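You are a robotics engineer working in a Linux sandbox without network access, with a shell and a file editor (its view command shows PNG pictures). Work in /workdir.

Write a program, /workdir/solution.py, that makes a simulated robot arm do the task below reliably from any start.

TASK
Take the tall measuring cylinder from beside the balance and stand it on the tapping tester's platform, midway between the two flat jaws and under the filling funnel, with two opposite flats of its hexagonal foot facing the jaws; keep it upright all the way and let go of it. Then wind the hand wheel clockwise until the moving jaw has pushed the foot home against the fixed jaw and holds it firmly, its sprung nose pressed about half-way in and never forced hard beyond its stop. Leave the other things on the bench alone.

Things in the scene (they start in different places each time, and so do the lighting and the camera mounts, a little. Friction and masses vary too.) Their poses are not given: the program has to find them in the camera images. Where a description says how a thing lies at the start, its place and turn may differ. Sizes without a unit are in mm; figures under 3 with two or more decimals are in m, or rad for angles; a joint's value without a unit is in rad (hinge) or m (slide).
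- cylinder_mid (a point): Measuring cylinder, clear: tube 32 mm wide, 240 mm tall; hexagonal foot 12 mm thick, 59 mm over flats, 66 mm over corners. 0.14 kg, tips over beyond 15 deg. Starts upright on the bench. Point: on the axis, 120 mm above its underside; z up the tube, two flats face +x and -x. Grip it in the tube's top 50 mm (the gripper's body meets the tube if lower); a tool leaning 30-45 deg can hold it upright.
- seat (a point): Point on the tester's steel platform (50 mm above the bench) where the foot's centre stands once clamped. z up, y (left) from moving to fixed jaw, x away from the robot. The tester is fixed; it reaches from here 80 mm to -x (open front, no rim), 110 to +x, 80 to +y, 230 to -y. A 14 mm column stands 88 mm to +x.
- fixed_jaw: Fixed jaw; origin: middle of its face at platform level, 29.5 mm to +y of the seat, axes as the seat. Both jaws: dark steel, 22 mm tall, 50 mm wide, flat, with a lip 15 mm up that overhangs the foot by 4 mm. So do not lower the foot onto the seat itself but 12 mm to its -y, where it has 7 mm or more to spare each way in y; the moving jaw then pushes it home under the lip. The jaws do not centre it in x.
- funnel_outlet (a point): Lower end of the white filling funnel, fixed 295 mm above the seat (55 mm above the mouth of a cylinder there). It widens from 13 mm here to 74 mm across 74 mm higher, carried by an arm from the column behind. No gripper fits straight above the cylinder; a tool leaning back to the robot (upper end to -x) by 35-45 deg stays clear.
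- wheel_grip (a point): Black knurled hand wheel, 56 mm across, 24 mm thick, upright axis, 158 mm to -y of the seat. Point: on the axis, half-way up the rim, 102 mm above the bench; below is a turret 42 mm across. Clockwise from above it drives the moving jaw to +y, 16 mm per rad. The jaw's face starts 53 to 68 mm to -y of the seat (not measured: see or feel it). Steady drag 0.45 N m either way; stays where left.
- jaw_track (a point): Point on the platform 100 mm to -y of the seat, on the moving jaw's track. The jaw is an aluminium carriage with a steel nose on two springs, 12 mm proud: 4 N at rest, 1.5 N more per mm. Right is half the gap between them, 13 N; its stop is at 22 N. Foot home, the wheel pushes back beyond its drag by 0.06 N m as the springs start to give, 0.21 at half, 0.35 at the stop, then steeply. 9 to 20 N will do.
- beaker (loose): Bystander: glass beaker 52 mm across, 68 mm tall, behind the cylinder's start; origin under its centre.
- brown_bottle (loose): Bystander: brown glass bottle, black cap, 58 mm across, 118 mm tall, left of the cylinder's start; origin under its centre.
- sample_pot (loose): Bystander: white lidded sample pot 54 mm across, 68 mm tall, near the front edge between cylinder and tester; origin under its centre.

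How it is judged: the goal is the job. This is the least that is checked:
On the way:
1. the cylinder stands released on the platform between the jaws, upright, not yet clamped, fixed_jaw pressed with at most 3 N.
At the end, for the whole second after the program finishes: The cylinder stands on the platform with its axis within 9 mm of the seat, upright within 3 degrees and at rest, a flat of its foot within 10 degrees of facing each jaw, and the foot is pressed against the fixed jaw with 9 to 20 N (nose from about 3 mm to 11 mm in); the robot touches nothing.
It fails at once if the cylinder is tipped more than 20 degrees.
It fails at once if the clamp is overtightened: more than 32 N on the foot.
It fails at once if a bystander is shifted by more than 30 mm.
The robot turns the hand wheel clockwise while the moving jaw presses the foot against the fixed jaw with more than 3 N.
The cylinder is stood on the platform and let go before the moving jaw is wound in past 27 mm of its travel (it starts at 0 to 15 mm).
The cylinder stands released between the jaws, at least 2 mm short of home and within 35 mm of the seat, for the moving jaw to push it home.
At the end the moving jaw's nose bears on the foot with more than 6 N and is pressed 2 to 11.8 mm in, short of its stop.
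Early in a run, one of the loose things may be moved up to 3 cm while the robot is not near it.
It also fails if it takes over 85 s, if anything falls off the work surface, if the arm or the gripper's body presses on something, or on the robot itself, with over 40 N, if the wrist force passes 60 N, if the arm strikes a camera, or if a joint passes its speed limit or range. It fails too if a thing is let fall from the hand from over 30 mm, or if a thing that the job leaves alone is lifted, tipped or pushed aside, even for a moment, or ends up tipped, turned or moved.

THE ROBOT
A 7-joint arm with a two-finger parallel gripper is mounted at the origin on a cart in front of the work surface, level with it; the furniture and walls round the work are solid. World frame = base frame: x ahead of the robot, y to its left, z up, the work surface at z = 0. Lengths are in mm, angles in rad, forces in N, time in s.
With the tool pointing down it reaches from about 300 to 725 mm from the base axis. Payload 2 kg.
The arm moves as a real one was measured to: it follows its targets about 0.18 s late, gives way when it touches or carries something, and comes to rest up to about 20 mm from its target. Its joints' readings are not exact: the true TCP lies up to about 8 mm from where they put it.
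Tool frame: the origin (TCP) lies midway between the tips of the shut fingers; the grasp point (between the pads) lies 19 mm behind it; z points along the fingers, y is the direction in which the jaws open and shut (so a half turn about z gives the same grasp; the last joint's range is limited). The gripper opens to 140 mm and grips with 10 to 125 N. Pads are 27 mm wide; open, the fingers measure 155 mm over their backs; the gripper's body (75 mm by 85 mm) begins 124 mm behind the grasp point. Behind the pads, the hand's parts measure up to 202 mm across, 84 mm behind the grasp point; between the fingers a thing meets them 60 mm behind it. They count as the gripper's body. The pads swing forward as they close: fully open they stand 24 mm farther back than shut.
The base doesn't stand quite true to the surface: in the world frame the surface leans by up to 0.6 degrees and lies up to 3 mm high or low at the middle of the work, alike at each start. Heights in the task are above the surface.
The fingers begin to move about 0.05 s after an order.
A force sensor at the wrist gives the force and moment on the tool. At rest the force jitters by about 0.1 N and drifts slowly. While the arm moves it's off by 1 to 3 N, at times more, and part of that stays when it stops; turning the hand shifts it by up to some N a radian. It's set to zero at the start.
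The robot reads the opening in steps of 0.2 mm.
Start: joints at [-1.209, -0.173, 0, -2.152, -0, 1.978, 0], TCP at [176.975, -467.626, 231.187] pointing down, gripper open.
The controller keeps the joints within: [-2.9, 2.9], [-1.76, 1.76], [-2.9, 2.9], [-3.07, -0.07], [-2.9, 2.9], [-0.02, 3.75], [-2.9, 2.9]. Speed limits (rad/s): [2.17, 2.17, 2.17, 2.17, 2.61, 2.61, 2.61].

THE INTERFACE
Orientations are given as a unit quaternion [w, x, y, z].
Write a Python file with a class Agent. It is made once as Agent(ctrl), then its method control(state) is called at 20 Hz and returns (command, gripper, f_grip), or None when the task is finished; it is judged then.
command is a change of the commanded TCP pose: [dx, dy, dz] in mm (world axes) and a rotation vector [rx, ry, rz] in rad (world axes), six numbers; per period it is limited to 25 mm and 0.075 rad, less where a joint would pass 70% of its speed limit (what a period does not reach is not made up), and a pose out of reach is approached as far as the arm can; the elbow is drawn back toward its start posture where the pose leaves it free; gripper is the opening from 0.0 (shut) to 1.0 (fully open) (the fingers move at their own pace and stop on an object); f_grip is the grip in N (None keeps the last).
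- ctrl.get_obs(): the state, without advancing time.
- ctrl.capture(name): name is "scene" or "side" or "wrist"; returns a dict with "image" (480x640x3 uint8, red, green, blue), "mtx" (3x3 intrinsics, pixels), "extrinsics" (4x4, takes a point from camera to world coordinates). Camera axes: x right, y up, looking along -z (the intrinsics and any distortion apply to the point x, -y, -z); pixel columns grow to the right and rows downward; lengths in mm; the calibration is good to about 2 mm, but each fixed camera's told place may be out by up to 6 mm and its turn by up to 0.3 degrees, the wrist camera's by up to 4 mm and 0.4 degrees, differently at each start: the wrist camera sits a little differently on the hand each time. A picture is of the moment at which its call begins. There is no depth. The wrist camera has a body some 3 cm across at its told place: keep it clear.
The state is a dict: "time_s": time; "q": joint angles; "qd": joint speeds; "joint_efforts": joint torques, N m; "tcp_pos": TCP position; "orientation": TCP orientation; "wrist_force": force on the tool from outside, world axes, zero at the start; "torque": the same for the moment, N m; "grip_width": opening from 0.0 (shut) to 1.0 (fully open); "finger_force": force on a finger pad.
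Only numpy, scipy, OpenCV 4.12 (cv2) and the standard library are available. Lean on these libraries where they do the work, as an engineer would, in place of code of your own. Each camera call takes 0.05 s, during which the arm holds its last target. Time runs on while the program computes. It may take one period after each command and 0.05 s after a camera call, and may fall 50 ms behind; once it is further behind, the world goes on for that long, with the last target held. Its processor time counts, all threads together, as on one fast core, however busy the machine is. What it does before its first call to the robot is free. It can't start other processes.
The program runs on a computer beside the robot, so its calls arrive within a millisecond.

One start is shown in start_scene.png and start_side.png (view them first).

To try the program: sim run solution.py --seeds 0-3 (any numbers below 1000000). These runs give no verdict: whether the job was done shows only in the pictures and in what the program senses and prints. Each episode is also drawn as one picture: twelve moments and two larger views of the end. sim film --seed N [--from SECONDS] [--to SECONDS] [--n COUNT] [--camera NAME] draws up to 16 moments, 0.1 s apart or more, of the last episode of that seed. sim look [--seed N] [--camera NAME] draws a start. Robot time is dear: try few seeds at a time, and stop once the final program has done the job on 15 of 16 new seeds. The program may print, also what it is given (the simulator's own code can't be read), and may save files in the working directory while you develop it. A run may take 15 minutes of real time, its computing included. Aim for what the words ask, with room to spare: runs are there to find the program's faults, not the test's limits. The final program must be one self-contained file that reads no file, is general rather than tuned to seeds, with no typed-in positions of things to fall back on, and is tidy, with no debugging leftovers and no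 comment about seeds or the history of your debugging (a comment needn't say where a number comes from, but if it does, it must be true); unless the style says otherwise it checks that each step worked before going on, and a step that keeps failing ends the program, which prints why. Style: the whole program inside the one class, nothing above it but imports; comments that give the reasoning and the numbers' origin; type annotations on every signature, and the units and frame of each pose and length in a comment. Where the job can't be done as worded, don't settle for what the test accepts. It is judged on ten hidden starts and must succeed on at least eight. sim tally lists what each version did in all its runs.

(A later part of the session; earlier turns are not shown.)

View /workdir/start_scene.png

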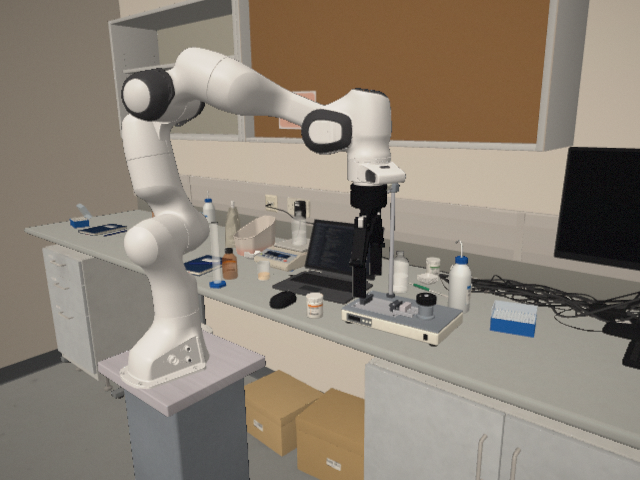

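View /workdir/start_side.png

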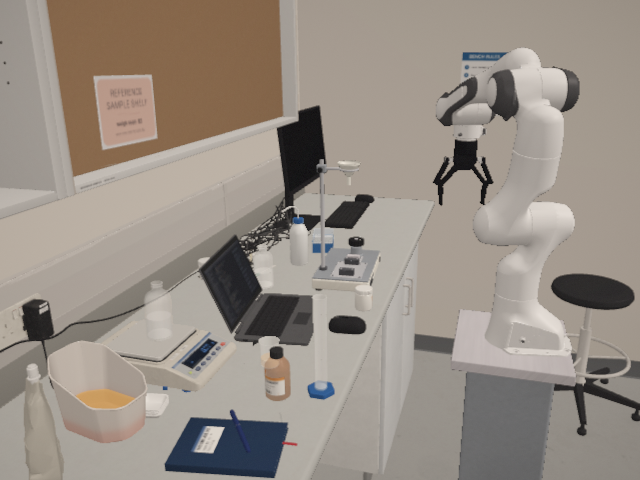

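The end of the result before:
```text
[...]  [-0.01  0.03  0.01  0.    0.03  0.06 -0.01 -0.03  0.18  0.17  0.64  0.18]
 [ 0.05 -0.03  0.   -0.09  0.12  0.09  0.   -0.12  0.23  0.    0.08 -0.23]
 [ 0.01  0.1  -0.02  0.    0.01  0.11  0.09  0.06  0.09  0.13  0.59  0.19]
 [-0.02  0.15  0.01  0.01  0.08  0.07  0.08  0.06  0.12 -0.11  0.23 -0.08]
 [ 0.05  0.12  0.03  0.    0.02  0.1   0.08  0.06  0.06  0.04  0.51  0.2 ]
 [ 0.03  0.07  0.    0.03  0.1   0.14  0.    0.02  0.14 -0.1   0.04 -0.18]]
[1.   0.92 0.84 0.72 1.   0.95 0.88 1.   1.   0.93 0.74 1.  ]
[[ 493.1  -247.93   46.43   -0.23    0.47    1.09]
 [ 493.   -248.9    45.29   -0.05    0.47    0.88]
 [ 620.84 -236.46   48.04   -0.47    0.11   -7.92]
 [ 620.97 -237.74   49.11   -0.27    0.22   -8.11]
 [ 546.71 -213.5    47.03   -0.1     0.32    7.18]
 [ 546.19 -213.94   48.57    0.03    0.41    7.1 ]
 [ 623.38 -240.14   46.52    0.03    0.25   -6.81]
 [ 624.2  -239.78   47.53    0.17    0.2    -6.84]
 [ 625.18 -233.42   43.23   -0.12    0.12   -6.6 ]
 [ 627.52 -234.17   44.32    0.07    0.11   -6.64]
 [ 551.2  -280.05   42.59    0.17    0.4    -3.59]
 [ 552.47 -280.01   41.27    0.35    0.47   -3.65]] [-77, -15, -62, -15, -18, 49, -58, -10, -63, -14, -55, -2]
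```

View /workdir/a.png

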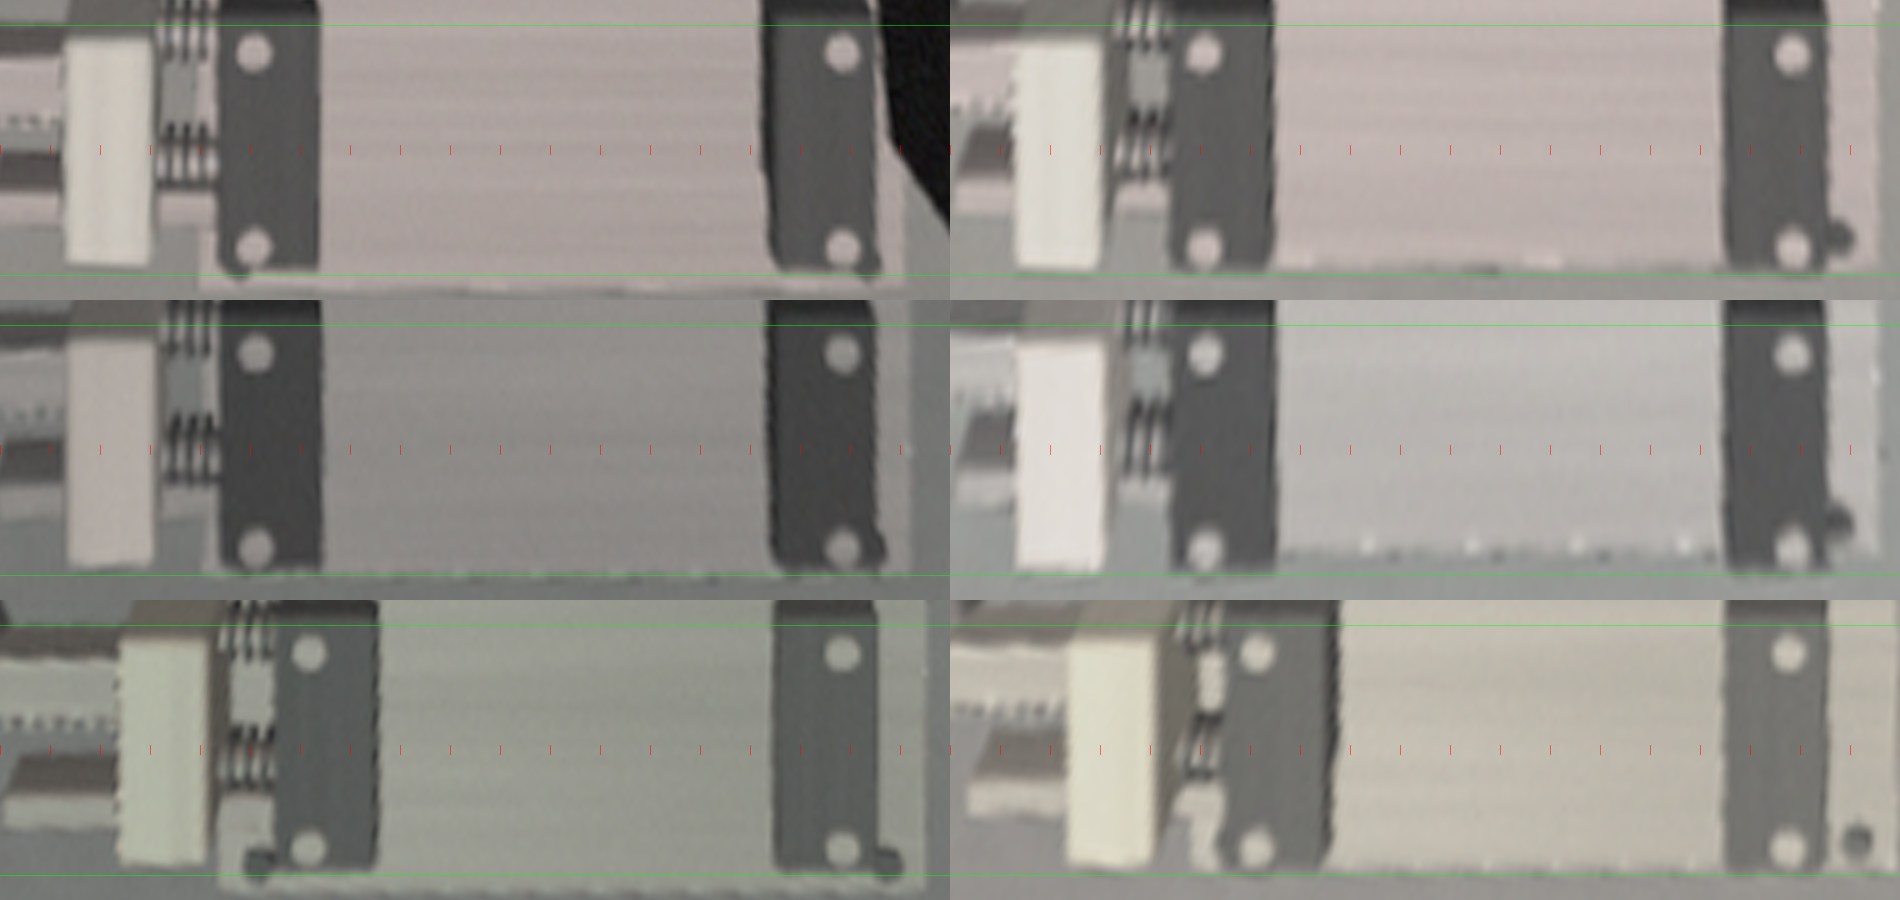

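```bash
cd /workdir; cat >> cal.py <<'E'
def blob(c,p,X,sign):
    u=A.project(c,A.to_world(p,X));g=cv2.GaussianBlur(c['image'][...,0].astype('f4'),(0,0),2.5)-cv2.GaussianBlur(c['image'][...,0].astype('f4'),(0,0),6)
    s=np.arange(-6,6,.1);G=np.dstack(np.meshgrid(s,s))+u;v=sign*cv2.remap(g,G.astype('f4'),None,cv2.INTER_CUBIC);return G.reshape(-1,2)[v.argmax()]
for nm,X,sg in[('hub',[0,-161,64],1),('fs1',[-19,38,22],1),('ps1',[-47,-84,0],-1),('ps2',[-47,54,0],-1)]:
    U=[blob(c,p,X,sg) for (c,_),p in zip(out,poses)]
    r=least_squares(lambda X:np.concatenate([A.project(c,A.to_world(p,X))-u for (c,_),p,u in zip(out,poses,U)]),X,loss='cauchy',f_scale=.5);print(nm,r.x,np.median(abs(r.fun)))
E
python3 cal.py | tail -4
```

```text
hub [  -0.47 -162.3    64.98] 0.15275414360428385
fs1 [-20.81  37.61  23.27] 0.1397653127396552
ps1 [-46.16 -82.5   -0.01] 0.10614009645830436
ps2 [-46.51  51.93   0.69] 0.1118952012582497
```

```bash
cd /workdir; python3 - <<'E'
s=open('cal.py').read()
i=s.index('def blob');b=s[i:s.index('for nm,X')]
s=s[:i].replace("for it in range(4):",b+"for it in range(4):\n    U=[blob(c,p,[0,-160,64],1) for (c,_),p in zip(out,poses)]")
s=s.replace("return np.r_[np.arctan(np.concatenate(r)*2),","return np.r_[np.arctan(np.concatenate(r)*2),3*np.concatenate([(A.project(c,A.to_world(p,[0,-158,m[11]+64]))-u)*(k!=2) for k,((c,_),p,u) in enumerate(zip(out,P,U))]),")
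s=s.replace("[1,1,1,1,2,5,5,5,5,5,3,.01]","[9,9,9,9,2,5,5,5,5,5,3,3]").replace("fz,pz=m","fz,pz=m;pz=0").replace("(P[:,2]-50)/3","(P[:,2]-50)/30")
open('cal.py','w').write(s)
E
python3 cal.py
```

```text
[ -79.14  108.91 -228.4    77.92   -2.75  -53.02   50.29  -88.45   60.15   45.05   -4.73   -1.29]
[ -79.12  109.18 -228.52   77.95   -2.86  -53.02   50.35  -88.47   60.14   45.09   -4.75   -1.26]
[ -79.16  109.21 -228.55   77.96   -2.87  -53.02   50.36  -88.48   60.14   45.1    -4.71   -1.22]
[ -79.14  109.21 -228.55   77.97   -2.87  -53.02   50.36  -88.48   60.15   45.1    -4.73   -1.22]
[[-0.    0.    0.04  0.   -0.22  0.    0.01 -0.08 -0.06  0.46  1.6   0.23]
 [-0.03 -0.03  0.02  0.01 -0.07 -0.08 -0.13 -0.    0.14 -0.11  0.99 -0.09]
 [-0.04 -0.09 -0.01  0.   -0.02 -0.09  0.   -0.08  0.08  0.28  1.65  0.17]
 [-0.06 -0.02  0.   -0.06  0.03 -0.01  0.04 -0.    0.2  -0.04  1.03 -0.08]
 [ 0.02  0.    0.01  0.   -0.07 -0.12 -0.   -0.01 -0.05 -0.2   1.67 -0.05]
 [ 0.12 -0.24 -0.02 -0.02 -0.07 -0.38 -0.   -0.05  0.02 -0.45  0.95 -0.85]
 [-0.02 -0.01  0.   -0.01  0.04  0.07  0.01  0.02  0.15  0.28  1.81  0.13]
 [ 0.04  0.02  0.   -0.07  0.11  0.11  0.   -0.04  0.2   0.    0.92 -0.19]
 [-0.04  0.04  0.    0.    0.03  0.06  0.09  0.02  0.04  0.2   1.83  0.18]
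 [-0.04  0.21  0.    0.04  0.08  0.08  0.05  0.09  0.11 -0.14  1.11 -0.03]
 [ 0.01  0.06  0.05  0.    0.05  0.11  0.09  0.05  0.05  0.09  1.71  0.15]
 [ 0.06  0.16 -0.    0.09  0.1   0.16  0.    0.    0.1  -0.12  1.02 -0.05]]
[1.   0.91 0.83 0.73 1.   0.95 0.88 1.   1.   0.93 0.88 1.  ]
[[ 487.   -250.54   53.76   -0.06    0.44    1.16]
 [ 485.15 -250.07   52.75   -0.02    0.4     0.89]
 [ 613.65 -237.58   55.29   -0.37    0.04   -7.87]
 [ 612.13 -237.46   56.41   -0.27    0.11   -8.09]
 [ 540.76 -215.41   54.45   -0.05    0.32    7.18]
 [ 538.78 -214.65   55.82    0.01    0.3     7.01]
 [ 616.59 -241.37   53.7     0.08    0.18   -6.78]
 [ 615.73 -239.73   54.86    0.2     0.1    -6.84]
 [ 618.24 -234.81   50.6     0.      0.08   -6.54]
 [ 618.88 -234.2    51.77    0.08    0.01   -6.63]
 [ 544.73 -281.65   49.94    0.26    0.37   -3.54]
 [ 543.95 -280.29   49.03    0.38    0.4    -3.66]] [-73, -14, -59, -13, -17, 48, -55, -9, -60, -13, -52, -1]
```

```bash
cd /workdir; cat > solution.py <<'E'
from collections import deque
from collections.abc import Callable, Generator
from itertools import product
from typing import Any

import cv2
import numpy as np
from scipy.ndimage import map_coordinates
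from scipy.optimize import least_squares
from scipy.spatial.transform import Rotation


class Agent:
    """Stands the measuring cylinder in the tapping tester and winds the clamp up.

    The fixed cameras only say where to look. All close work is steered by fitting outlines
    to wrist pictures that show the foot and the tester together, so that the errors of the
    joints and of the camera's mount drop out of their difference.

    Lengths are in mm, angles in rad, forces in N, moments in N m. A "pose" is
    [x, y, z, roll, pitch, yaw] of a body frame in the world frame. The seat frame is the
    task's; the foot frame lies under the cylinder's axis, with two flats facing +y and -y.
    """

    Shot = dict[str, np.ndarray]  # as returned by ctrl.capture
    Order = tuple[np.ndarray, float, float]  # as returned by control
    Steps = Generator[Order, None, Any]  # a piece of the job: yields one order a period
    Outline = Callable[[Shot, np.ndarray], np.ndarray]

    PERIOD = 0.05  # s
    UP = np.array([0.0, 0.0, 1.0])

    # From the task's description.
    PAD_BACK = 19.0  # grasp point behind the TCP, along the tool's z
    STROKE = 140.0  # full opening of the gripper
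    TUBE = 32.0  # diameter
    APOTHEM = 29.5  # foot's axis to a flat; also seat to either jaw face once clamped
    FOOT_THICK = 12.0
    PLATFORM = 50.0  # seat above the bench
    SET_DOWN = np.array([0.0, -12.0, 0.0])  # seat frame: clear of both jaws' lips
    WHEEL = np.array([0.0, -158.0, 52.0])  # seat frame: the wheel's grip point
    WHEEL_WIDTH = 56.0
    LEAD = 16.0  # jaw travel per rad of the wheel
    SPRING_GAP = 12.0  # nose to carriage at rest; half of it gives 13 N
    JAW_TOP = 22.0  # seat frame z

    # Measured in wrist pictures; seat frame. Each edge runs with its brighter side to
    # the right as seen from above.
    TESTER_EDGES = np.array([
        [(-79.0, 78.0, -4.7), (-79.0, -228.5, -4.7)],  # dark deck on the paler case and bench
        [(109.5, 78.0, -2.9), (-79.0, 78.0, -2.9)],
        [(109.5, -228.5, -2.9), (109.5, 78.0, -2.9)],
        [(-79.0, -228.5, -2.9), (109.5, -228.5, -2.9)],
        [(-52.7, -88.5, 0.0), (-52.7, 60.2, 0.0)],  # bright platform on the deck
        [(-52.7, 60.2, 0.0), (50.7, 60.2, 0.0)],
        [(50.7, 60.2, 0.0), (50.7, -88.5, 0.0)],
        [(-34.0, -88.5, 0.0), (-52.7, -88.5, 0.0)],
        [(-24.7, 45.2, 0.0), (-24.7, 29.5, 0.0)],  # dark fixed jaw on the platform
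        [(25.0, 45.2, 22.0), (-25.0, 45.2, 22.0)],
    ])
    SCREW_X, SCREW_BACK = 19.5, 8.0  # the nose's bright screws: off its middle, behind its face
    NOSE_THICK = 16.0

    GRIP_HEIGHT = 212.0  # foot frame z: about the middle of the tube's top 50 mm
    CARRY_LEAN = np.radians(42)  # within the 35-45 deg that clear the funnel
    # With the tool upright on the wheel, the forearm's end (130 mm to the left of the wrist)
    # would meet the funnel. So the hand leans away from it, and winds in strokes that keep
    # the heading of that lean between these two angles (seat frame, about z).
    WIND_LEAN = np.radians(-20)
    STROKE_FROM, STROKE_TO = np.radians(-75), np.radians(-150)

    def __init__(self, ctrl: Any) -> None:
        self.ctrl = ctrl
        self.opening, self.grip = self.STROKE, 30.0  # mm and N, sent with every order
        self.seat = np.zeros(6)  # pose of the seat frame, refreshed from each wrist picture
        self.trail: deque[tuple[np.ndarray, Rotation]] = deque(maxlen=4)
        self.job = self.run()

    def control(self, state: dict[str, Any]) -> Order | None:
        self.state = state
        self.rot = Rotation.from_quat(state["orientation"], scalar_first=True)  # tool to world
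        self.pos = state["tcp_pos"] - self.rot.apply(self.PAD_BACK * self.UP)  # grasp point, world
        self.force = np.asarray(state["wrist_force"])  # world axes
        self.width = state["grip_width"] * self.STROKE
        try:
            return next(self.job, None)
        except RuntimeError as why:
            print(f"Stopped at {state['time_s']:.1f} s: {why}")
            return None

    # ------------------------------------------------------------------ the job

    def run(self) -> Steps:
        self.rebase()
        foot = yield from self.survey()
        yield from self.pick(foot)
        yield from self.carry()
        yield from self.stand()
        yield from self.clamp()

    def survey(self) -> Steps:
        """Finds the tester; returns the foot's rough place (world)."""
        for _ in range(3):
            # Raised, the hand no longer hides the wheel from the scene camera.
            yield from self.move(self.aim + 70 * self.UP, self.aim_rot)
            shots = [self.ctrl.capture(name) for name in ("side", "scene")]
            foot = self.triangulate(shots, self.blue_masks, self.FOOT_THICK / 2, 64.0)
            wheel = self.triangulate(shots, self.dark_masks, self.PLATFORM + self.WHEEL[2], self.WHEEL_WIDTH)
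            if foot is not None and wheel is not None:
                break
            yield from self.hold(0.2)
        else:
            raise RuntimeError("the fixed cameras do not show both the blue foot and the hand wheel")

        # From here the whole deck shows above the fingertips, and the hand is short of the funnel.
        for back in (130, 150, 115):
            yield from self.move(wheel + [-back, 110, 165], self.tool(0.0, np.radians(36)))
            yield from self.settle(3.0)
            shot = self.ctrl.capture("wrist")
            guess = self.search(shot, self.tester_outline, np.r_[wheel - self.WHEEL, 0, 0, 0], self.WHEEL,
                                np.arange(-24, 25, 4), np.radians(np.arange(-30, 31, 2)))
            self.seat, support = self.fit(shot, self.tester_outline, guess, (15, 15, 5, 0.012, 0.012, 0.1))
            if support > 0.55:
                return foot
        raise RuntimeError("the tester's outline does not fit the wrist picture")

    def pick(self, rough: np.ndarray) -> Steps:
        """Grips the cylinder that stands near `rough` (world) and lifts it."""
        self.opening = 110.0
        for _ in range(3):
            # First look from where the fingertips pass well above the tube's mouth.
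            bearing = np.arctan2(rough[1], rough[0])
            rot = self.tool(bearing, self.CARRY_LEAN)
            above = np.r_[rough[:2], self.GRIP_HEIGHT] - rot.apply(110 * self.UP)
            yield from self.move(above, rot, around_base=True)
            yield from self.settle(3.0)
            foot = self.find_foot(self.ctrl.capture("wrist"), np.r_[rough[:2], 0], 70.0)
            if foot is None:
                continue
            # Closing across two flats puts them face to the jaws when the tool leans to the
            # seat's -x. Of the six such headings the one nearest the bearing is easiest to reach.
            rough = foot[:3]
            rot = self.tool(bearing + self.hex_turn(foot[5] - bearing), self.CARRY_LEAN)
            yield from self.move(rough + self.GRIP_HEIGHT * self.UP - rot.apply(60 * self.UP), rot)
            yield from self.settle(2.0)
            foot = self.find_foot(self.ctrl.capture("wrist"), rough, 45.0)
            if foot is None:
                continue
            yield from self.move(foot[:3] + self.GRIP_HEIGHT * self.UP, rot, speed=90)
            yield from self.settle(1.0)
            # The last part of the closing is slow, so that an off-centre pad cannot knock the tube.
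            yield from self.fingers(self.TUBE + 22, 150)
            yield from self.fingers(self.TUBE - 12, 35)
            self.opening, self.grip = 0.0, 45.0
            yield from self.hold(0.3)
            if abs(self.width - self.TUBE) < 6:
                self.rebase()
                self.hang = self.rot.inv().apply(foot[:3] - self.pos)  # foot from grasp point, tool axes
                # Straight up until the foot is above the tallest bystander (118 mm).
                yield from self.move(self.aim + 140 * self.UP, rot, speed=200)
                if self.find_foot(self.ctrl.capture("wrist"), self.held_foot(), 20.0) is None:
                    raise RuntimeError("the cylinder did not come up with the hand")
                return
            yield from self.fingers(110.0, 100)
            yield from self.move(self.aim - rot.apply(110 * self.UP), rot)
        raise RuntimeError("could not find and grip the cylinder")

    def carry(self) -> Steps:
        """Brings the foot to the tester's open front, then in between the jaws, just aloft."""
        rot = self.tool(self.seat[5], self.CARRY_LEAN)
        # 45 mm over the platform the foot clears the sample pot (68 mm tall) and the tube's
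        # mouth is still below the funnel.
        front = self.to_world(self.seat, self.SET_DOWN + [-95, 0, 45])
        yield from self.move(front - rot.apply(self.hang), rot, around_base=True)
        yield from self.steer([-70, 0, 28], 4.0)
        yield from self.steer([0, 0, 28], 2.0)

    def stand(self) -> Steps:
        """Lowers the foot until the platform bears it, checks its place and lets go."""
        for _ in range(3):
            yield from self.steer([0, 0, 9], 1.5)
            touched = yield from self.touch_down(20.0)
            place, turn = self.foot_on_tester()
            miss = place - self.SET_DOWN
            # A foot caught on a lip would stand 22 mm high.
            if touched and abs(miss[2]) < 8 and np.hypot(*miss[:2]) < 3.5 and abs(turn) < np.radians(5):
                break
            yield from self.move(self.aim + 8 * self.UP, self.aim_rot)
        else:
            raise RuntimeError("could not stand the foot between the jaws")
        self.grip = 15.0
        yield from self.fingers(self.TUBE + 14, 30)
        yield from self.fingers(90.0, 150)
        self.rebase()
        stood = self.held_foot()
        yield from self.move(self.to_world(np.r_[self.aim, self.seat[3:]], [-85, 0, 20]), self.aim_rot, speed=160)
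        shot = self.ctrl.capture("wrist")
        self.find_tester(shot)
        foot = self.find_foot(shot, stood, 15.0)
        if foot is None or np.hypot(*(self.to_body(self.seat, foot[:3]) - self.SET_DOWN)[:2]) > 7:
            raise RuntimeError("the cylinder did not stay where it was stood")
        self.face = self.read_jaw(shot)[0]

    def clamp(self) -> Steps:
        """Winds the wheel, stroke by stroke, until the nose is seen to be half-way in."""
        self.opening = 95.0
        # Sideways along the tester's front first, so that the hand turns clear of tube and funnel.
        yield from self.move(self.to_world(self.seat, self.WHEEL + [-50, -25, 115]),
                             self.tool(self.seat[5] - np.radians(35), np.radians(5)))
        rot = self.tool(self.seat[5] + self.STROKE_FROM, self.WIND_LEAN)
        yield from self.move(self.to_world(self.seat, self.WHEEL) - rot.apply(55 * self.UP), rot)
        yield from self.settle(2.0)
        self.ctrl.capture("wrist")
        left = (-self.APOTHEM - self.face + 5) / self.LEAD
        while left > 0.01:
            yield from self.move(self.to_world(self.seat, self.WHEEL), rot, speed=120)
            yield from self.settle(1.5)
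            self.ctrl.capture("wrist")
            rest = self.force.copy()
            self.grip = 30.0
            yield from self.fingers(self.WHEEL_WIDTH + 14, 150)
            yield from self.fingers(self.WHEEL_WIDTH - 10, 50, rest)
            self.opening, self.grip = 0.0, 80.0
            yield from self.wind(0.0, rest)
            self.ctrl.capture("wrist")
            turn = min(left, self.STROKE_FROM - self.STROKE_TO)
            left -= turn
            yield from self.wind(turn, rest)
            self.ctrl.capture("wrist")
            yield from self.fingers(85.0, 100)
            self.rebase()
            self.ctrl.capture("wrist")
        yield from self.move(self.aim - self.aim_rot.apply(60 * self.UP), self.aim_rot)
        self.ctrl.capture("wrist")

    def steer(self, offset: list[float], within: float) -> Steps:
        """Moves the held foot to `offset` from the set-down point (seat frame), by sight."""
        goal = self.SET_DOWN + offset
        for _ in range(5):
            yield from self.settle(1.5)
            place, turn = self.foot_on_tester()
            miss = goal - place
            if np.hypot(*miss[:2]) < within and abs(miss[2]) < 4 and abs(turn) < np.radians(2.5):
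                return
            rot = Rotation.from_rotvec(-turn * self.UP) * self.aim_rot
            yield from self.move(self.to_world(self.seat, goal) - rot.apply(self.hang), rot, speed=110)
        raise RuntimeError("the foot will not line up with the jaws")

    # ------------------------------------------------------------------ motion

    @staticmethod
    def tool(heading: float, lean: float) -> Rotation:
        """Tool to world: pads upright, upper end leaning back from `heading` (world, about z)."""
        return Rotation.from_euler("ZYX", [heading, -lean, np.pi])

    @staticmethod
    def hex_turn(angle: float) -> float:
        """The smallest turn that is the same as `angle` for a hexagon."""
        return (angle + np.pi / 6) % (np.pi / 3) - np.pi / 6

    def rebase(self) -> None:
        """Takes the arm's present pose as its aim."""
        self.aim, self.aim_rot = self.pos.copy(), self.rot
        self.trail.extend([(self.aim, self.aim_rot)] * self.trail.maxlen)

    def order(self, shift: np.ndarray, turn: np.ndarray) -> Order:
        """The order that shifts the grasp point and turns the tool about it (world axes)."""
        swing = np.cross(turn, self.aim_rot.apply(self.PAD_BACK * self.UP))
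        return np.r_[shift + swing, turn], self.opening / self.STROKE, self.grip

    def track(self, pos: np.ndarray, rot: Rotation, rest: np.ndarray | None = None) -> Order:
        """One period towards a grasp point and tool turn (world).

        The arm stops short of its targets, so a share of its error is added to each order. The
        error is taken against the aim of 0.2 s ago, which is about how late the arm follows.
        Given the force at `rest`, the hand yields to force in place of holding its position.
        """
        due, due_rot = self.trail[0]
        shift, turn = pos - self.aim, (rot * self.aim_rot.inv()).as_rotvec()
        turn += 0.12 * (due_rot * self.rot.inv()).as_rotvec()
        if rest is None:
            shift += 0.12 * (due - self.pos)
        else:
            shift += self.give(rest)
        if np.linalg.norm(self.force) > (25 if rest is None else 45):
            raise RuntimeError(f"the hand has run into something ({self.force.round()} N)")
        self.aim, self.aim_rot = pos, rot
        self.trail.append((pos, rot))
        return self.order(shift, turn)

    def give(self, rest: np.ndarray) -> np.ndarray:
        """A shift (world) that eases whatever force exceeds the sensor's 2 N of doubt."""
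        push = self.force - rest
        return 0.06 * (push - np.clip(push, -2.0, 2.0))

    def ease(self, seconds: float) -> np.ndarray:
        """Shares of a move, one a period, starting and ending at rest."""
        count = int(np.ceil(max(seconds, 0.3) / self.PERIOD))
        return 0.5 - 0.5 * np.cos(np.pi * np.arange(1, count + 1) / count)

    def move(self, pos: np.ndarray, rot: Rotation, speed: float = 300.0, around_base: bool = False) -> Steps:
        """Takes the grasp point to `pos` (world) at up to `speed` mm/s and 0.9 rad/s.

        Long moves go round the base: on the chord the arm would fold up against itself.
        """
        start, start_rot = self.aim, self.aim_rot
        turn = (rot * start_rot.inv()).as_rotvec()
        sweep = (np.arctan2(pos[1], pos[0]) - np.arctan2(start[1], start[0])) * around_base * self.UP
        end = Rotation.from_rotvec(-sweep).apply(pos)
        for share in self.ease(np.pi / 2 * max(np.linalg.norm(pos - start) / speed, np.linalg.norm(turn) / 0.9)):
            yield self.track(Rotation.from_rotvec(share * sweep).apply(start + share * (end - start)),
                             Rotation.from_rotvec(share * turn) * start_rot)

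    def settle(self, within: float) -> Steps:
        """Waits until the grasp point is `within` mm of its aim and nearly still, 1.2 s at most."""
        for _ in range(24):
            before = self.pos
            yield self.track(self.aim, self.aim_rot)
            if np.linalg.norm(self.pos - self.aim) < within and np.linalg.norm(self.pos - before) < 0.3:
                return
        if np.linalg.norm(self.pos - self.aim) > 10:
            raise RuntimeError("the arm does not reach its aim")

    def hold(self, seconds: float) -> Steps:
        for _ in range(round(seconds / self.PERIOD)):
            yield self.order(np.zeros(3), np.zeros(3))

    def fingers(self, opening: float, speed: float, rest: np.ndarray | None = None) -> Steps:
        """Takes the fingers to `opening` at `speed` mm/s; the hand yields if `rest` is given."""
        count = int(abs(opening - self.width) / speed / self.PERIOD) + 1
        for self.opening in np.linspace(self.width, opening, count + 1)[1:]:
            yield self.order(np.zeros(3) if rest is None else self.give(rest), np.zeros(3))
        yield from self.hold(0.15)

    def touch_down(self, depth: float) -> Steps:
        """Sinks at 10 mm/s, by up to `depth`; returns whether something bore the load."""
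        yield from self.hold(0.1)
        rest, floor = self.force[2], self.aim[2] - depth
        # 4 N is above the sensor's error in motion and well over the cylinder's weight.
        while self.force[2] - rest < 4.0 and self.aim[2] > floor:
            yield self.track(self.aim - 0.5 * self.UP, self.aim_rot)
        touched = self.aim[2] > floor
        yield from self.hold(0.3)
        self.rebase()
        return touched

    def wind(self, angle: float, rest: np.ndarray) -> Steps:
        """Turns the gripped wheel clockwise by `angle`, yielding to its fixed axis."""
        self.rebase()
        start = self.aim_rot
        for share in np.r_[self.ease(np.pi / 2 * abs(angle) / 0.7), np.ones(6)]:
            yield self.track(self.aim, Rotation.from_rotvec(-share * angle * self.UP) * start, rest)

    # ------------------------------------------------------------------ finding things

    def held_foot(self) -> np.ndarray:
        """Where the held foot should be (world)."""
        return self.pos + self.rot.apply(self.hang)

    def foot_on_tester(self) -> tuple[np.ndarray, float]:
        """The held foot's place in the seat frame and its turn from square, from one picture."""
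        for _ in range(3):
            shot = self.ctrl.capture("wrist")
            foot = self.find_foot(shot, self.held_foot(), 20.0)
            if foot is not None:
                self.find_tester(shot)
                self.hang = self.rot.inv().apply(foot[:3] - self.pos)
                return self.to_body(self.seat, foot[:3]), self.hex_turn(foot[5] - self.seat[5])
        raise RuntimeError("the foot is no longer seen below the hand")

    def find_tester(self, shot: Shot) -> None:
        """Refreshes the seat's pose: the arm's error, and so the pose, differs from view to view."""
        guess = self.search(shot, self.tester_outline, self.seat, np.zeros(3), np.arange(-10, 11, 2), np.zeros(1))
        seat, support = self.fit(shot, self.tester_outline, guess, (5, 5, 4, 0.01, 0.01, 0.02), (4, 2))
        if support < 0.35:
            raise RuntimeError("the tester is not where it was seen before")
        self.seat = seat

    def find_foot(self, shot: Shot, near: np.ndarray, radius: float) -> np.ndarray | None:
        """Pose of the foot if it is within `radius` of `near` (world), else None."""
        spots = [spot for spot, _, _ in self.blobs(shot, self.blue_masks(shot), near[2] + self.FOOT_THICK / 2, 64.0)]
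        spot = min(spots, key=lambda s: np.hypot(*(s - near)[:2]), default=None)
        if spot is None or np.hypot(*(spot - near)[:2]) > radius:
            return None
        guess = self.search(shot, self.foot_outline, np.r_[spot[:2], near[2], 0, 0, 0], np.zeros(3),
                            np.arange(-8, 9, 2), np.radians(np.arange(0, 60, 10)))
        foot, support = self.fit(shot, self.foot_outline, guess, (15, 15, 2.5, 0.005, 0.005, 0.3), (4, 2))
        return foot if support > 0.6 else None

    def read_jaw(self, shot: Shot) -> tuple[float, float]:
        """The moving jaw's face (seat frame y) and how far its nose is pressed in."""
        red = self.brightness(shot, 0.8)
        ys = np.arange(-115, -25, 0.1)

        def strip(xs: np.ndarray, ahead: float = 0.0) -> np.ndarray:
            """Mean brightness over `xs` at the height of the jaw's top, for each y + `ahead`."""
            grid = np.stack(np.broadcast_arrays(xs, ys[:, None] + ahead, self.JAW_TOP), axis=-1)
            return self.sample(red, self.project(shot, self.to_world(self.seat, grid))).mean(axis=1)

        screws = np.array([-self.SCREW_X, self.SCREW_X])
        around = np.max([strip(screws, -5.5), strip(screws, 5.5), strip(np.arange(-12, 13, 4))], axis=0)
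        dots = np.mean([strip(screws, ahead) for ahead in (-2, -1, 0, 1, 2)], axis=0) - around
        face = ys[np.nanargmax(dots)] + self.SCREW_BACK
        return face, 0.0

    # ------------------------------------------------------------------ picture geometry

    @staticmethod
    def to_world(pose: np.ndarray, points: Any) -> np.ndarray:
        """Points (..., 3) from the body frame of `pose` to the world frame."""
        return np.asarray(points, float) @ Rotation.from_euler("xyz", pose[3:]).as_matrix().T + pose[:3]

    @staticmethod
    def to_body(pose: np.ndarray, points: np.ndarray) -> np.ndarray:
        """Points (..., 3) from the world frame to the body frame of `pose`."""
        return (points - pose[:3]) @ Rotation.from_euler("xyz", pose[3:]).as_matrix()

    @staticmethod
    def project(shot: Shot, points: np.ndarray) -> np.ndarray:
        """Pixels (column, row) of world points (..., 3)."""
        mtx, mount = shot["mtx"], shot["extrinsics"]
        seen = (points - mount[:3, 3]) @ mount[:3, :3] * [1, -1, -1]
        return seen[..., :2] / seen[..., 2:] * mtx.diagonal()[:2] + mtx[:2, 2]

    @staticmethod
    def brightness(shot: Shot, blur: float) -> np.ndarray:
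        """The red channel, in which the blue foot is as dark as the jaws; `blur` in pixels."""
        return cv2.GaussianBlur(shot["image"][..., 0].astype(np.float32), (0, 0), blur)

    @staticmethod
    def sample(image: np.ndarray, pixels: np.ndarray) -> np.ndarray:
        """Values between pixels; NaN outside the picture."""
        return map_coordinates(image, [pixels[..., 1], pixels[..., 0]], order=1, cval=np.nan)

    @staticmethod
    def blue_masks(shot: Shot) -> list[np.ndarray]:
        """Blue pixels at several saturations, since the light's colour varies."""
        hsv = cv2.cvtColor(shot["image"], cv2.COLOR_RGB2HSV)
        return [cv2.inRange(hsv, (98, least, 45), (120, 255, 255)) for least in (70, 100, 130)]

    @staticmethod
    def dark_masks(shot: Shot) -> list[np.ndarray]:
        """Dark pixels at several levels, since the light's strength varies."""
        value = shot["image"].max(axis=2)
        return [value < most for most in (30, 40, 50, 62, 75, 90)]

    def blobs(self, shot: Shot, masks: list[np.ndarray], height: float,
              width: float) -> list[tuple[np.ndarray, np.ndarray, float]]:
        """Squat blobs that would be about `width` wide, and in the arm's range, at world z = `height`.

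        Each is given as its place (world), its unit line of sight (world) and its width.
        """
        mtx, mount = shot["mtx"], shot["extrinsics"]
        found = []
        for mask in masks:
            _, _, stats, centres = cv2.connectedComponentsWithStats(mask.astype(np.uint8))
            for (_, _, wide, tall, area), centre in zip(stats[1:], centres[1:]):
                if area < max(25, 0.4 * wide * tall) or tall > 1.4 * wide:
                    continue
                ray = mount[:3, :3] @ (np.linalg.solve(mtx, [*centre, 1.0]) * [1, -1, -1])
                depth = (height - mount[2, 3]) / ray[2]
                spot, size = mount[:3, 3] + depth * ray, wide * depth / mtx[0, 0]
                if 0.6 < size / width < 1.4 and 300 < np.hypot(*spot[:2]) < 850:
                    found.append((spot, ray / np.linalg.norm(ray), size))
        return found

    def triangulate(self, shots: list[Shot], masks: Callable[[Shot], list[np.ndarray]], height: float,
                    width: float) -> np.ndarray | None:
        """The place (world) at which two cameras best agree on a blob of this height and width."""
        best, best_cost = None, 6.0
        for pair in product(*(self.blobs(shot, masks(shot), height, width) for shot in shots)):
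            spots, rays, sizes = (np.array(column) for column in zip(*pair))
            across = np.eye(3) - rays[:, :, None] * rays[:, None, :]
            point = np.linalg.solve(across.sum(axis=0), np.einsum("nij,nj->i", across, spots))
            # The cameras' stated errors come to about 10 mm at the bench.
            errors = np.r_[across[0] @ (point - spots[0]) / 8, (point[2] - height) / 12, (sizes / width - 1) / 0.25]
            if errors @ errors < best_cost:
                best, best_cost = np.r_[point[:2], height], errors @ errors
        return best

    def tester_outline(self, shot: Shot, pose: np.ndarray) -> np.ndarray:
        """Edges (n, 2, 3) in the seat frame; the same from every side."""
        return self.TESTER_EDGES

    def foot_outline(self, shot: Shot, pose: np.ndarray) -> np.ndarray:
        """Edges (n, 2, 3) in the foot frame: the foot's silhouette in this picture."""
        radius = self.APOTHEM / np.cos(np.pi / 6)
        corners = np.array([(radius * np.cos(a), radius * np.sin(a), z)
                            for a in np.arange(6) * np.pi / 3 for z in (0.0, self.FOOT_THICK)])
        pixels = self.project(shot, self.to_world(pose, corners)).astype(np.float32)
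        ring = corners[cv2.convexHull(pixels, clockwise=True, returnPoints=False).ravel()]
        edges = np.stack([ring, np.roll(ring, -1, axis=0)], axis=1)
        return edges[edges[:, 0, 2] == edges[:, 1, 2]]

    def stations(self, shot: Shot, pose: np.ndarray, edges: np.ndarray) -> tuple[np.ndarray, np.ndarray]:
        """Points along the edges (body frame), with unit steps in the picture to their bright side."""
        points, normals = [], []
        for (start, end), ends in zip(edges, self.project(shot, self.to_world(pose, edges))):
            along = (ends[1] - ends[0]) / np.linalg.norm(ends[1] - ends[0])
            # The corners are rounded, so they are left out.
            shares = np.linspace(0.15, 0.85, int(1.6 * np.sqrt(np.linalg.norm(end - start))))
            points.extend(start + shares[:, None] * (end - start))
            normals.extend([(-along[1], along[0])] * len(shares))
        return np.array(points), np.array(normals)

    def search(self, shot: Shot, outline: Outline, pose: np.ndarray, pivot: np.ndarray, shifts: np.ndarray,
               turns: np.ndarray) -> np.ndarray:
        """The pose with most contrast across its outline, on a grid of level `shifts` (world x and y)
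        and `turns` about the upright through `pivot` (body frame)."""
        red = self.brightness(shot, 1.5)
        offsets = np.array([(x, y, 0.0) for x in shifts for y in shifts])
        best, best_score = pose, -np.inf
        for turn in turns:
            trial = pose + [0, 0, 0, 0, 0, turn]
            trial[:3] += self.to_world(pose, pivot) - self.to_world(trial, pivot)
            points, normals = self.stations(shot, trial, outline(shot, trial))
            pixels = self.project(shot, self.to_world(trial, points) + offsets[:, None])
            rise = self.sample(red, pixels + 2 * normals) - self.sample(red, pixels - 2 * normals)
            score = np.tanh(np.nan_to_num(rise) / 15).mean(axis=1)  # saturated: no one edge may dominate
            if score.max() > best_score:
                best, best_score = trial + np.r_[offsets[score.argmax()], 0, 0, 0], score.max()
        return best

    def trace(self, red: np.ndarray, pixels: np.ndarray, normals: np.ndarray,
              reach: int) -> tuple[np.ndarray, np.ndarray]:
        """The steepest rise within `reach` pixels along each normal, and whether it is a real edge."""
        steps = np.arange(-reach, reach + 0.1, 0.25)
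        line = pixels[:, None] + steps[:, None] * normals[:, None]
        rise = np.nan_to_num(self.sample(red, line + normals[:, None]) - self.sample(red, line - normals[:, None]))
        peak, top = rise.argmax(axis=1), rise.max(axis=1)
        weight = (np.abs(steps - steps[peak][:, None]) <= 1) * np.maximum(rise - 0.6 * top[:, None], 1e-9)
        found = (top > 6) & (peak > 0) & (peak < len(steps) - 1)
        return pixels + (weight @ steps / weight.sum(axis=1))[:, None] * normals, found

    def fit(self, shot: Shot, outline: Outline, guess: np.ndarray, doubt: tuple[float, ...],
            reaches: tuple[int, ...] = (6, 3, 2)) -> tuple[np.ndarray, float]:
        """Fits a pose to the picture's edges, sought within ever fewer pixels of the outline.

        `doubt` is the uncertainty of each number of `guess`. Returns the pose and the share of
        the outline that lies on an edge.
        """
        red = self.brightness(shot, 0.6)
        pose = guess
        for reach in reaches:
            points, normals = self.stations(shot, pose, outline(shot, pose))
            edge, found = self.trace(red, self.project(shot, self.to_world(pose, points)), normals, reach)

            def misfit(trial: np.ndarray) -> np.ndarray:
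                """Pixel gaps, levelled off so that hidden stretches do no harm, and the guess's pull."""
                gap = ((self.project(shot, self.to_world(trial, points)) - edge) * normals).sum(axis=1)[found]
                return np.r_[np.arctan(gap * 3 / reach) * reach / 3, 0.7 * (trial - guess) / doubt]

            result = least_squares(misfit, pose, x_scale=[1, 1, 1, 0.01, 0.01, 0.01], max_nfev=10)
            pose = result.x
        return pose, np.sum(np.abs(result.fun[:-6]) < 0.6) / len(points)
E
cat > hook.py <<'E'

import pickle, os, functools, inspect, zlib
np.set_printoptions(precision=1,suppress=True,linewidth=170)
Base=Agent
class Agent(Base):
    def __init__(s,ctrl):
        s.pics=[];s.log=[];s.phase='';s.id=None
        class C:
            def capture(_,n):
                c=ctrl.capture(n);s.pics.append((n,c,s.state,s.seat.copy(),s.phase))
                if s.id is None:s.id='%08x'%zlib.crc32(c['extrinsics'].tobytes());print('id',s.id)
                return c
        super().__init__(C())
        D=np.array([1,1,1,57.3,57.3,57.3])
        def wrapg(n):
            f=getattr(s,n)
            def g(*a,**k):
                s.phase=n
                r=yield from f(*a,**k)
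                if n!='fingers':print(f"{s.state['time_s']:.1f} {n} err",s.pos-s.aim,'F',s.force,'w %.1f'%s.width,np.round(s.state['q'],1),'Tz %.2f'%s.state['torque'][2],r if r is not None else '')
                return r
            setattr(s,n,g)
        for n in ['survey','pick','carry','stand','clamp','touch_down','wind','fingers']:wrapg(n)
        def wrap(n,fmt):
            f=getattr(s,n)
            def g(*a,**k):
                r=f(*a,**k);print(f"   {s.state['time_s']:.1f} {n}",fmt(r));return r
            setattr(s,n,g)
        if VERB:wrap('fit',lambda r:f'{r[0]*D} {r[1]:.2f}')
        wrap('foot_on_tester',lambda r:f'{r[0]} {r[1]*57.3:.1f} hang {s.hang}')
        wrap('read_jaw',lambda r:np.array(r))
    def control(s,st):
        o=super().control(st);s.log.append((st,s.aim,s.aim_rot.as_quat(),s.phase,o))
        if o is None:
            os.makedirs('d2',exist_ok=True);pickle.dump((s.pics,s.log),open(f'd2/{s.id}.pkl','wb'))
        return o
E
cat > dev.sh <<'E'
cat solution.py hook.py > dev.py; echo "VERB=${2:-0}" >> dev.py; sim run dev.py --seeds $1
E
sh dev.sh 0 1
```

```text
seed 0: ran (45.22 s, 0.07 s of it while the program computed)
  peaks (forces smoothed over 0.04 s; joint_speed as a share of its limit): {'wrist_N': 2.84, 'joint_speed': 0.67}
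  printed:
    id 40a0c0ef
       3.5 fit [ 611.9 -238.1   54.9   -0.1    0.2   -7.9] 0.97
    3.5 survey err [ 1.5 -0.9  0.9] F [-1.6 -0.3 -0.9] w 139.9 [-0.5 -0.4 -0.2 -2.6  0.6  2.6 -1.2] Tz 0.02 [575.1 282.    6. ]
       7.1 fit [590.4 268.2   2.5   0.    0.   37.2] 1.00
       8.7 fit [587.7 268.6   3.7   0.    0.1  37. ] 1.00
       14.1 fit [579.8 270.7 147.6   0.    0.   37.9] 1.00
    14.1 pick err [-7.1 -0.1  1.9] F [-2.1 -0.7  0.3] w 31.0 [ 0.5 -0.3 -0.1 -2.4  0.4  2.7 -0.6] Tz 0.05 
       17.9 fit [ 514.3 -236.8  102.    -0.     0.1   -7. ] 0.93
       17.9 fit [ 614.3 -237.7   57.2   -0.3    0.1   -8.1] 0.84
       17.9 foot_on_tester [-99.2 -13.4  44.6] 1.0 hang [-146.9   -2.5  154.6]
       19.6 fit [ 548.9 -242.9   85.1    0.1    0.1   51.3] 0.96
       19.6 fit [ 614.8 -236.9   57.1   -0.3    0.1   -8. ] 0.89
       19.6 foot_on_tester [-64.5 -15.2  27.7] -0.7 hang [-146.8   -2.5  154.4]
       21.1 fit [ 544.5 -239.7   86.4    0.1    0.    52.2] 0.96
       21.1 fit [ 614.7 -237.1   57.    -0.4    0.1   -8. ] 0.89
       21.1 foot_on_tester [-69.2 -12.6  29.3] 0.2 hang [-146.9   -2.5  154.6]
       21.8 fit [ 544.7 -238.8   86.4    0.1    0.    52.2] 1.00
       21.8 fit [ 614.8 -237.1   56.9   -0.4    0.1   -8. ] 0.88
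       21.8 foot_on_tester [-69.1 -11.7  29.3] 0.2 hang [-146.9   -2.5  154.8]
       24.1 fit [ 617.5 -251.6   87.7    0.1    0.    51.8] 1.00
       24.1 fit [ 614.2 -237.    57.5   -0.2    0.2   -8. ] 0.57
       24.1 foot_on_tester [  5.2 -14.2  30.2] -0.2 hang [-146.9   -2.5  154.5]
       25.6 fit [ 611.8 -248.2   86.8    0.1    0.    52. ] 1.00
       25.6 fit [ 614.2 -237.    57.5   -0.2    0.1   -8.1] 0.58
       25.6 foot_on_tester [ -0.8 -11.6  29.2] 0.1 hang [-146.9   -2.5  154.5]
    25.6 carry err [-1.5  0.7  1.3] F [-1.1 -0.4 -1.9] w 31.0 [-0.2 -0.2 -0.2 -2.4  0.5  2.9 -0.7] Tz 0.01 
       26.9 fit [ 610.2 -247.5   83.5    0.1    0.    52.1] 1.00
       26.9 fit [ 614.4 -237.    57.2   -0.3    0.2   -8. ] 0.61
       26.9 foot_on_tester [ -2.8 -11.2  26.2] 0.1 hang [-146.9   -2.5  154.9]
       28.4 fit [ 615.2 -248.9   65.7    0.1    0.    52. ] 1.00
       28.4 fit [ 614.5 -236.6   57.2   -0.3    0.1   -8. ] 0.66
       28.4 foot_on_tester [  2.4 -12.1   8.4] -0.0 hang [-146.9   -2.5  154.8]
       29.9 fit [ 615.  -250.3   66.6    0.1    0.    51.9] 1.00
       29.9 fit [ 614.4 -236.6   57.4   -0.3    0.2   -8. ] 0.65
       29.9 foot_on_tester [  2.4 -13.5   9.1] -0.1 hang [-146.9   -2.5  154.7]
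       30.6 fit [ 614.1 -250.1   67.1    0.1    0.    52. ] 1.00
       30.6 fit [ 614.5 -236.6   57.2   -0.3    0.1   -8. ] 0.65
       30.6 foot_on_tester [  1.5 -13.4   9.8] 0.0 hang [-146.9   -2.5  154.6]
       30.9 fit [ 613.2 -249.7   66.6    0.1    0.    52. ] 1.00
       30.9 fit [ 614.5 -236.6   57.2   -0.3    0.1   -8. ] 0.67
       30.9 foot_on_tester [  0.5 -13.2   9.4] -0.0 hang [-146.9   -2.5  154.6]
    33.4 touch_down err [0. 0. 0.] F [-1.9  0.1  1.3] w 31.0 [-0.2 -0.1 -0.2 -2.4  0.7  2.9 -0.9] Tz 0.02 False
       33.4 fit [ 612.  -247.8   49.6    0.1    0.1   52.2] 1.00
       33.4 fit [ 614.9 -236.2   56.8   -0.4    0.2   -7.9] 0.77
       33.4 foot_on_tester [ -1.2 -11.8  -7.3] 0.2 hang [-148.    -2.4  154.1]
       35.0 fit [ 615.7 -250.7   57.6    0.1    0.    52. ] 1.00
       35.0 fit [ 614.4 -236.4   57.4   -0.2    0.1   -8. ] 0.66
       35.0 foot_on_tester [  3.2 -14.    0.2] -0.0 hang [-146.8   -2.5  154.2]
       36.5 fit [ 613.6 -247.8   68.8    0.1    0.    52.2] 1.00
       36.5 fit [ 614.6 -236.6   57.    -0.4    0.2   -7.9] 0.66
       36.5 foot_on_tester [  0.5 -11.3  11.7] 0.1 hang [-146.8   -2.5  154.1]
    39.0 touch_down err [0. 0. 0.] F [-1.1 -0.   0.3] w 31.0 [-0.2 -0.1 -0.2 -2.4  0.8  2.9 -0.9] Tz 0.05 False
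       39.0 fit [ 613.6 -247.7   50.6    0.1    0.    52.1] 1.00
       39.0 fit [ 614.8 -236.2   56.9   -0.4    0.2   -7.9] 0.77
       39.0 foot_on_tester [  0.4 -11.5  -6.4] -0.1 hang [-147.6   -2.6  153.5]
       40.5 fit [ 617.1 -252.3   61.1    0.     0.    51.9] 1.00
       40.5 fit [ 614.4 -236.4   57.4   -0.3    0.1   -8.1] 0.65
       40.5 foot_on_tester [  4.9 -15.4   3.7] -0.0 hang [-146.7   -2.5  153.3]
       42.0 fit [ 613.9 -248.    68.6    0.1    0.    52.3] 1.00
       42.0 fit [ 614.2 -236.7   57.6   -0.2    0.1   -8.1] 0.64
       42.0 foot_on_tester [  1.3 -11.3  11. ] 0.4 hang [-146.8   -2.5  153.6]
       42.7 fit [ 612.  -246.8   66.3    0.1    0.    51.9] 1.00
       42.7 fit [ 614.4 -236.6   57.3   -0.3    0.1   -8. ] 0.67
       42.7 foot_on_tester [ -1.  -10.5   8.9] -0.1 hang [-146.8   -2.5  153.9]
       43.1 fit [ 611.5 -246.6   65.6    0.1    0.    51.9] 1.00
       43.1 fit [ 614.5 -236.6   57.1   -0.3    0.1   -8. ] 0.67
       43.1 foot_on_tester [ -1.6 -10.4   8.4] -0.1 hang [-146.8   -2.5  154. ]
       43.5 fit [ 611.5 -246.6   65.6    0.1    0.    51.9] 1.00
       43.5 fit [ 614.5 -236.6   57.1   -0.3    0.1   -8. ] 0.67
       43.5 foot_on_tester [ -1.6 -10.4   8.5] -0.0 hang [-146.8   -2.5  154. ]
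    Stopped at 43.9 s: the foot will not line up with the jaws
seed 0 drawn, picture: /workdir/pics/film_13_0.png
1 run
```

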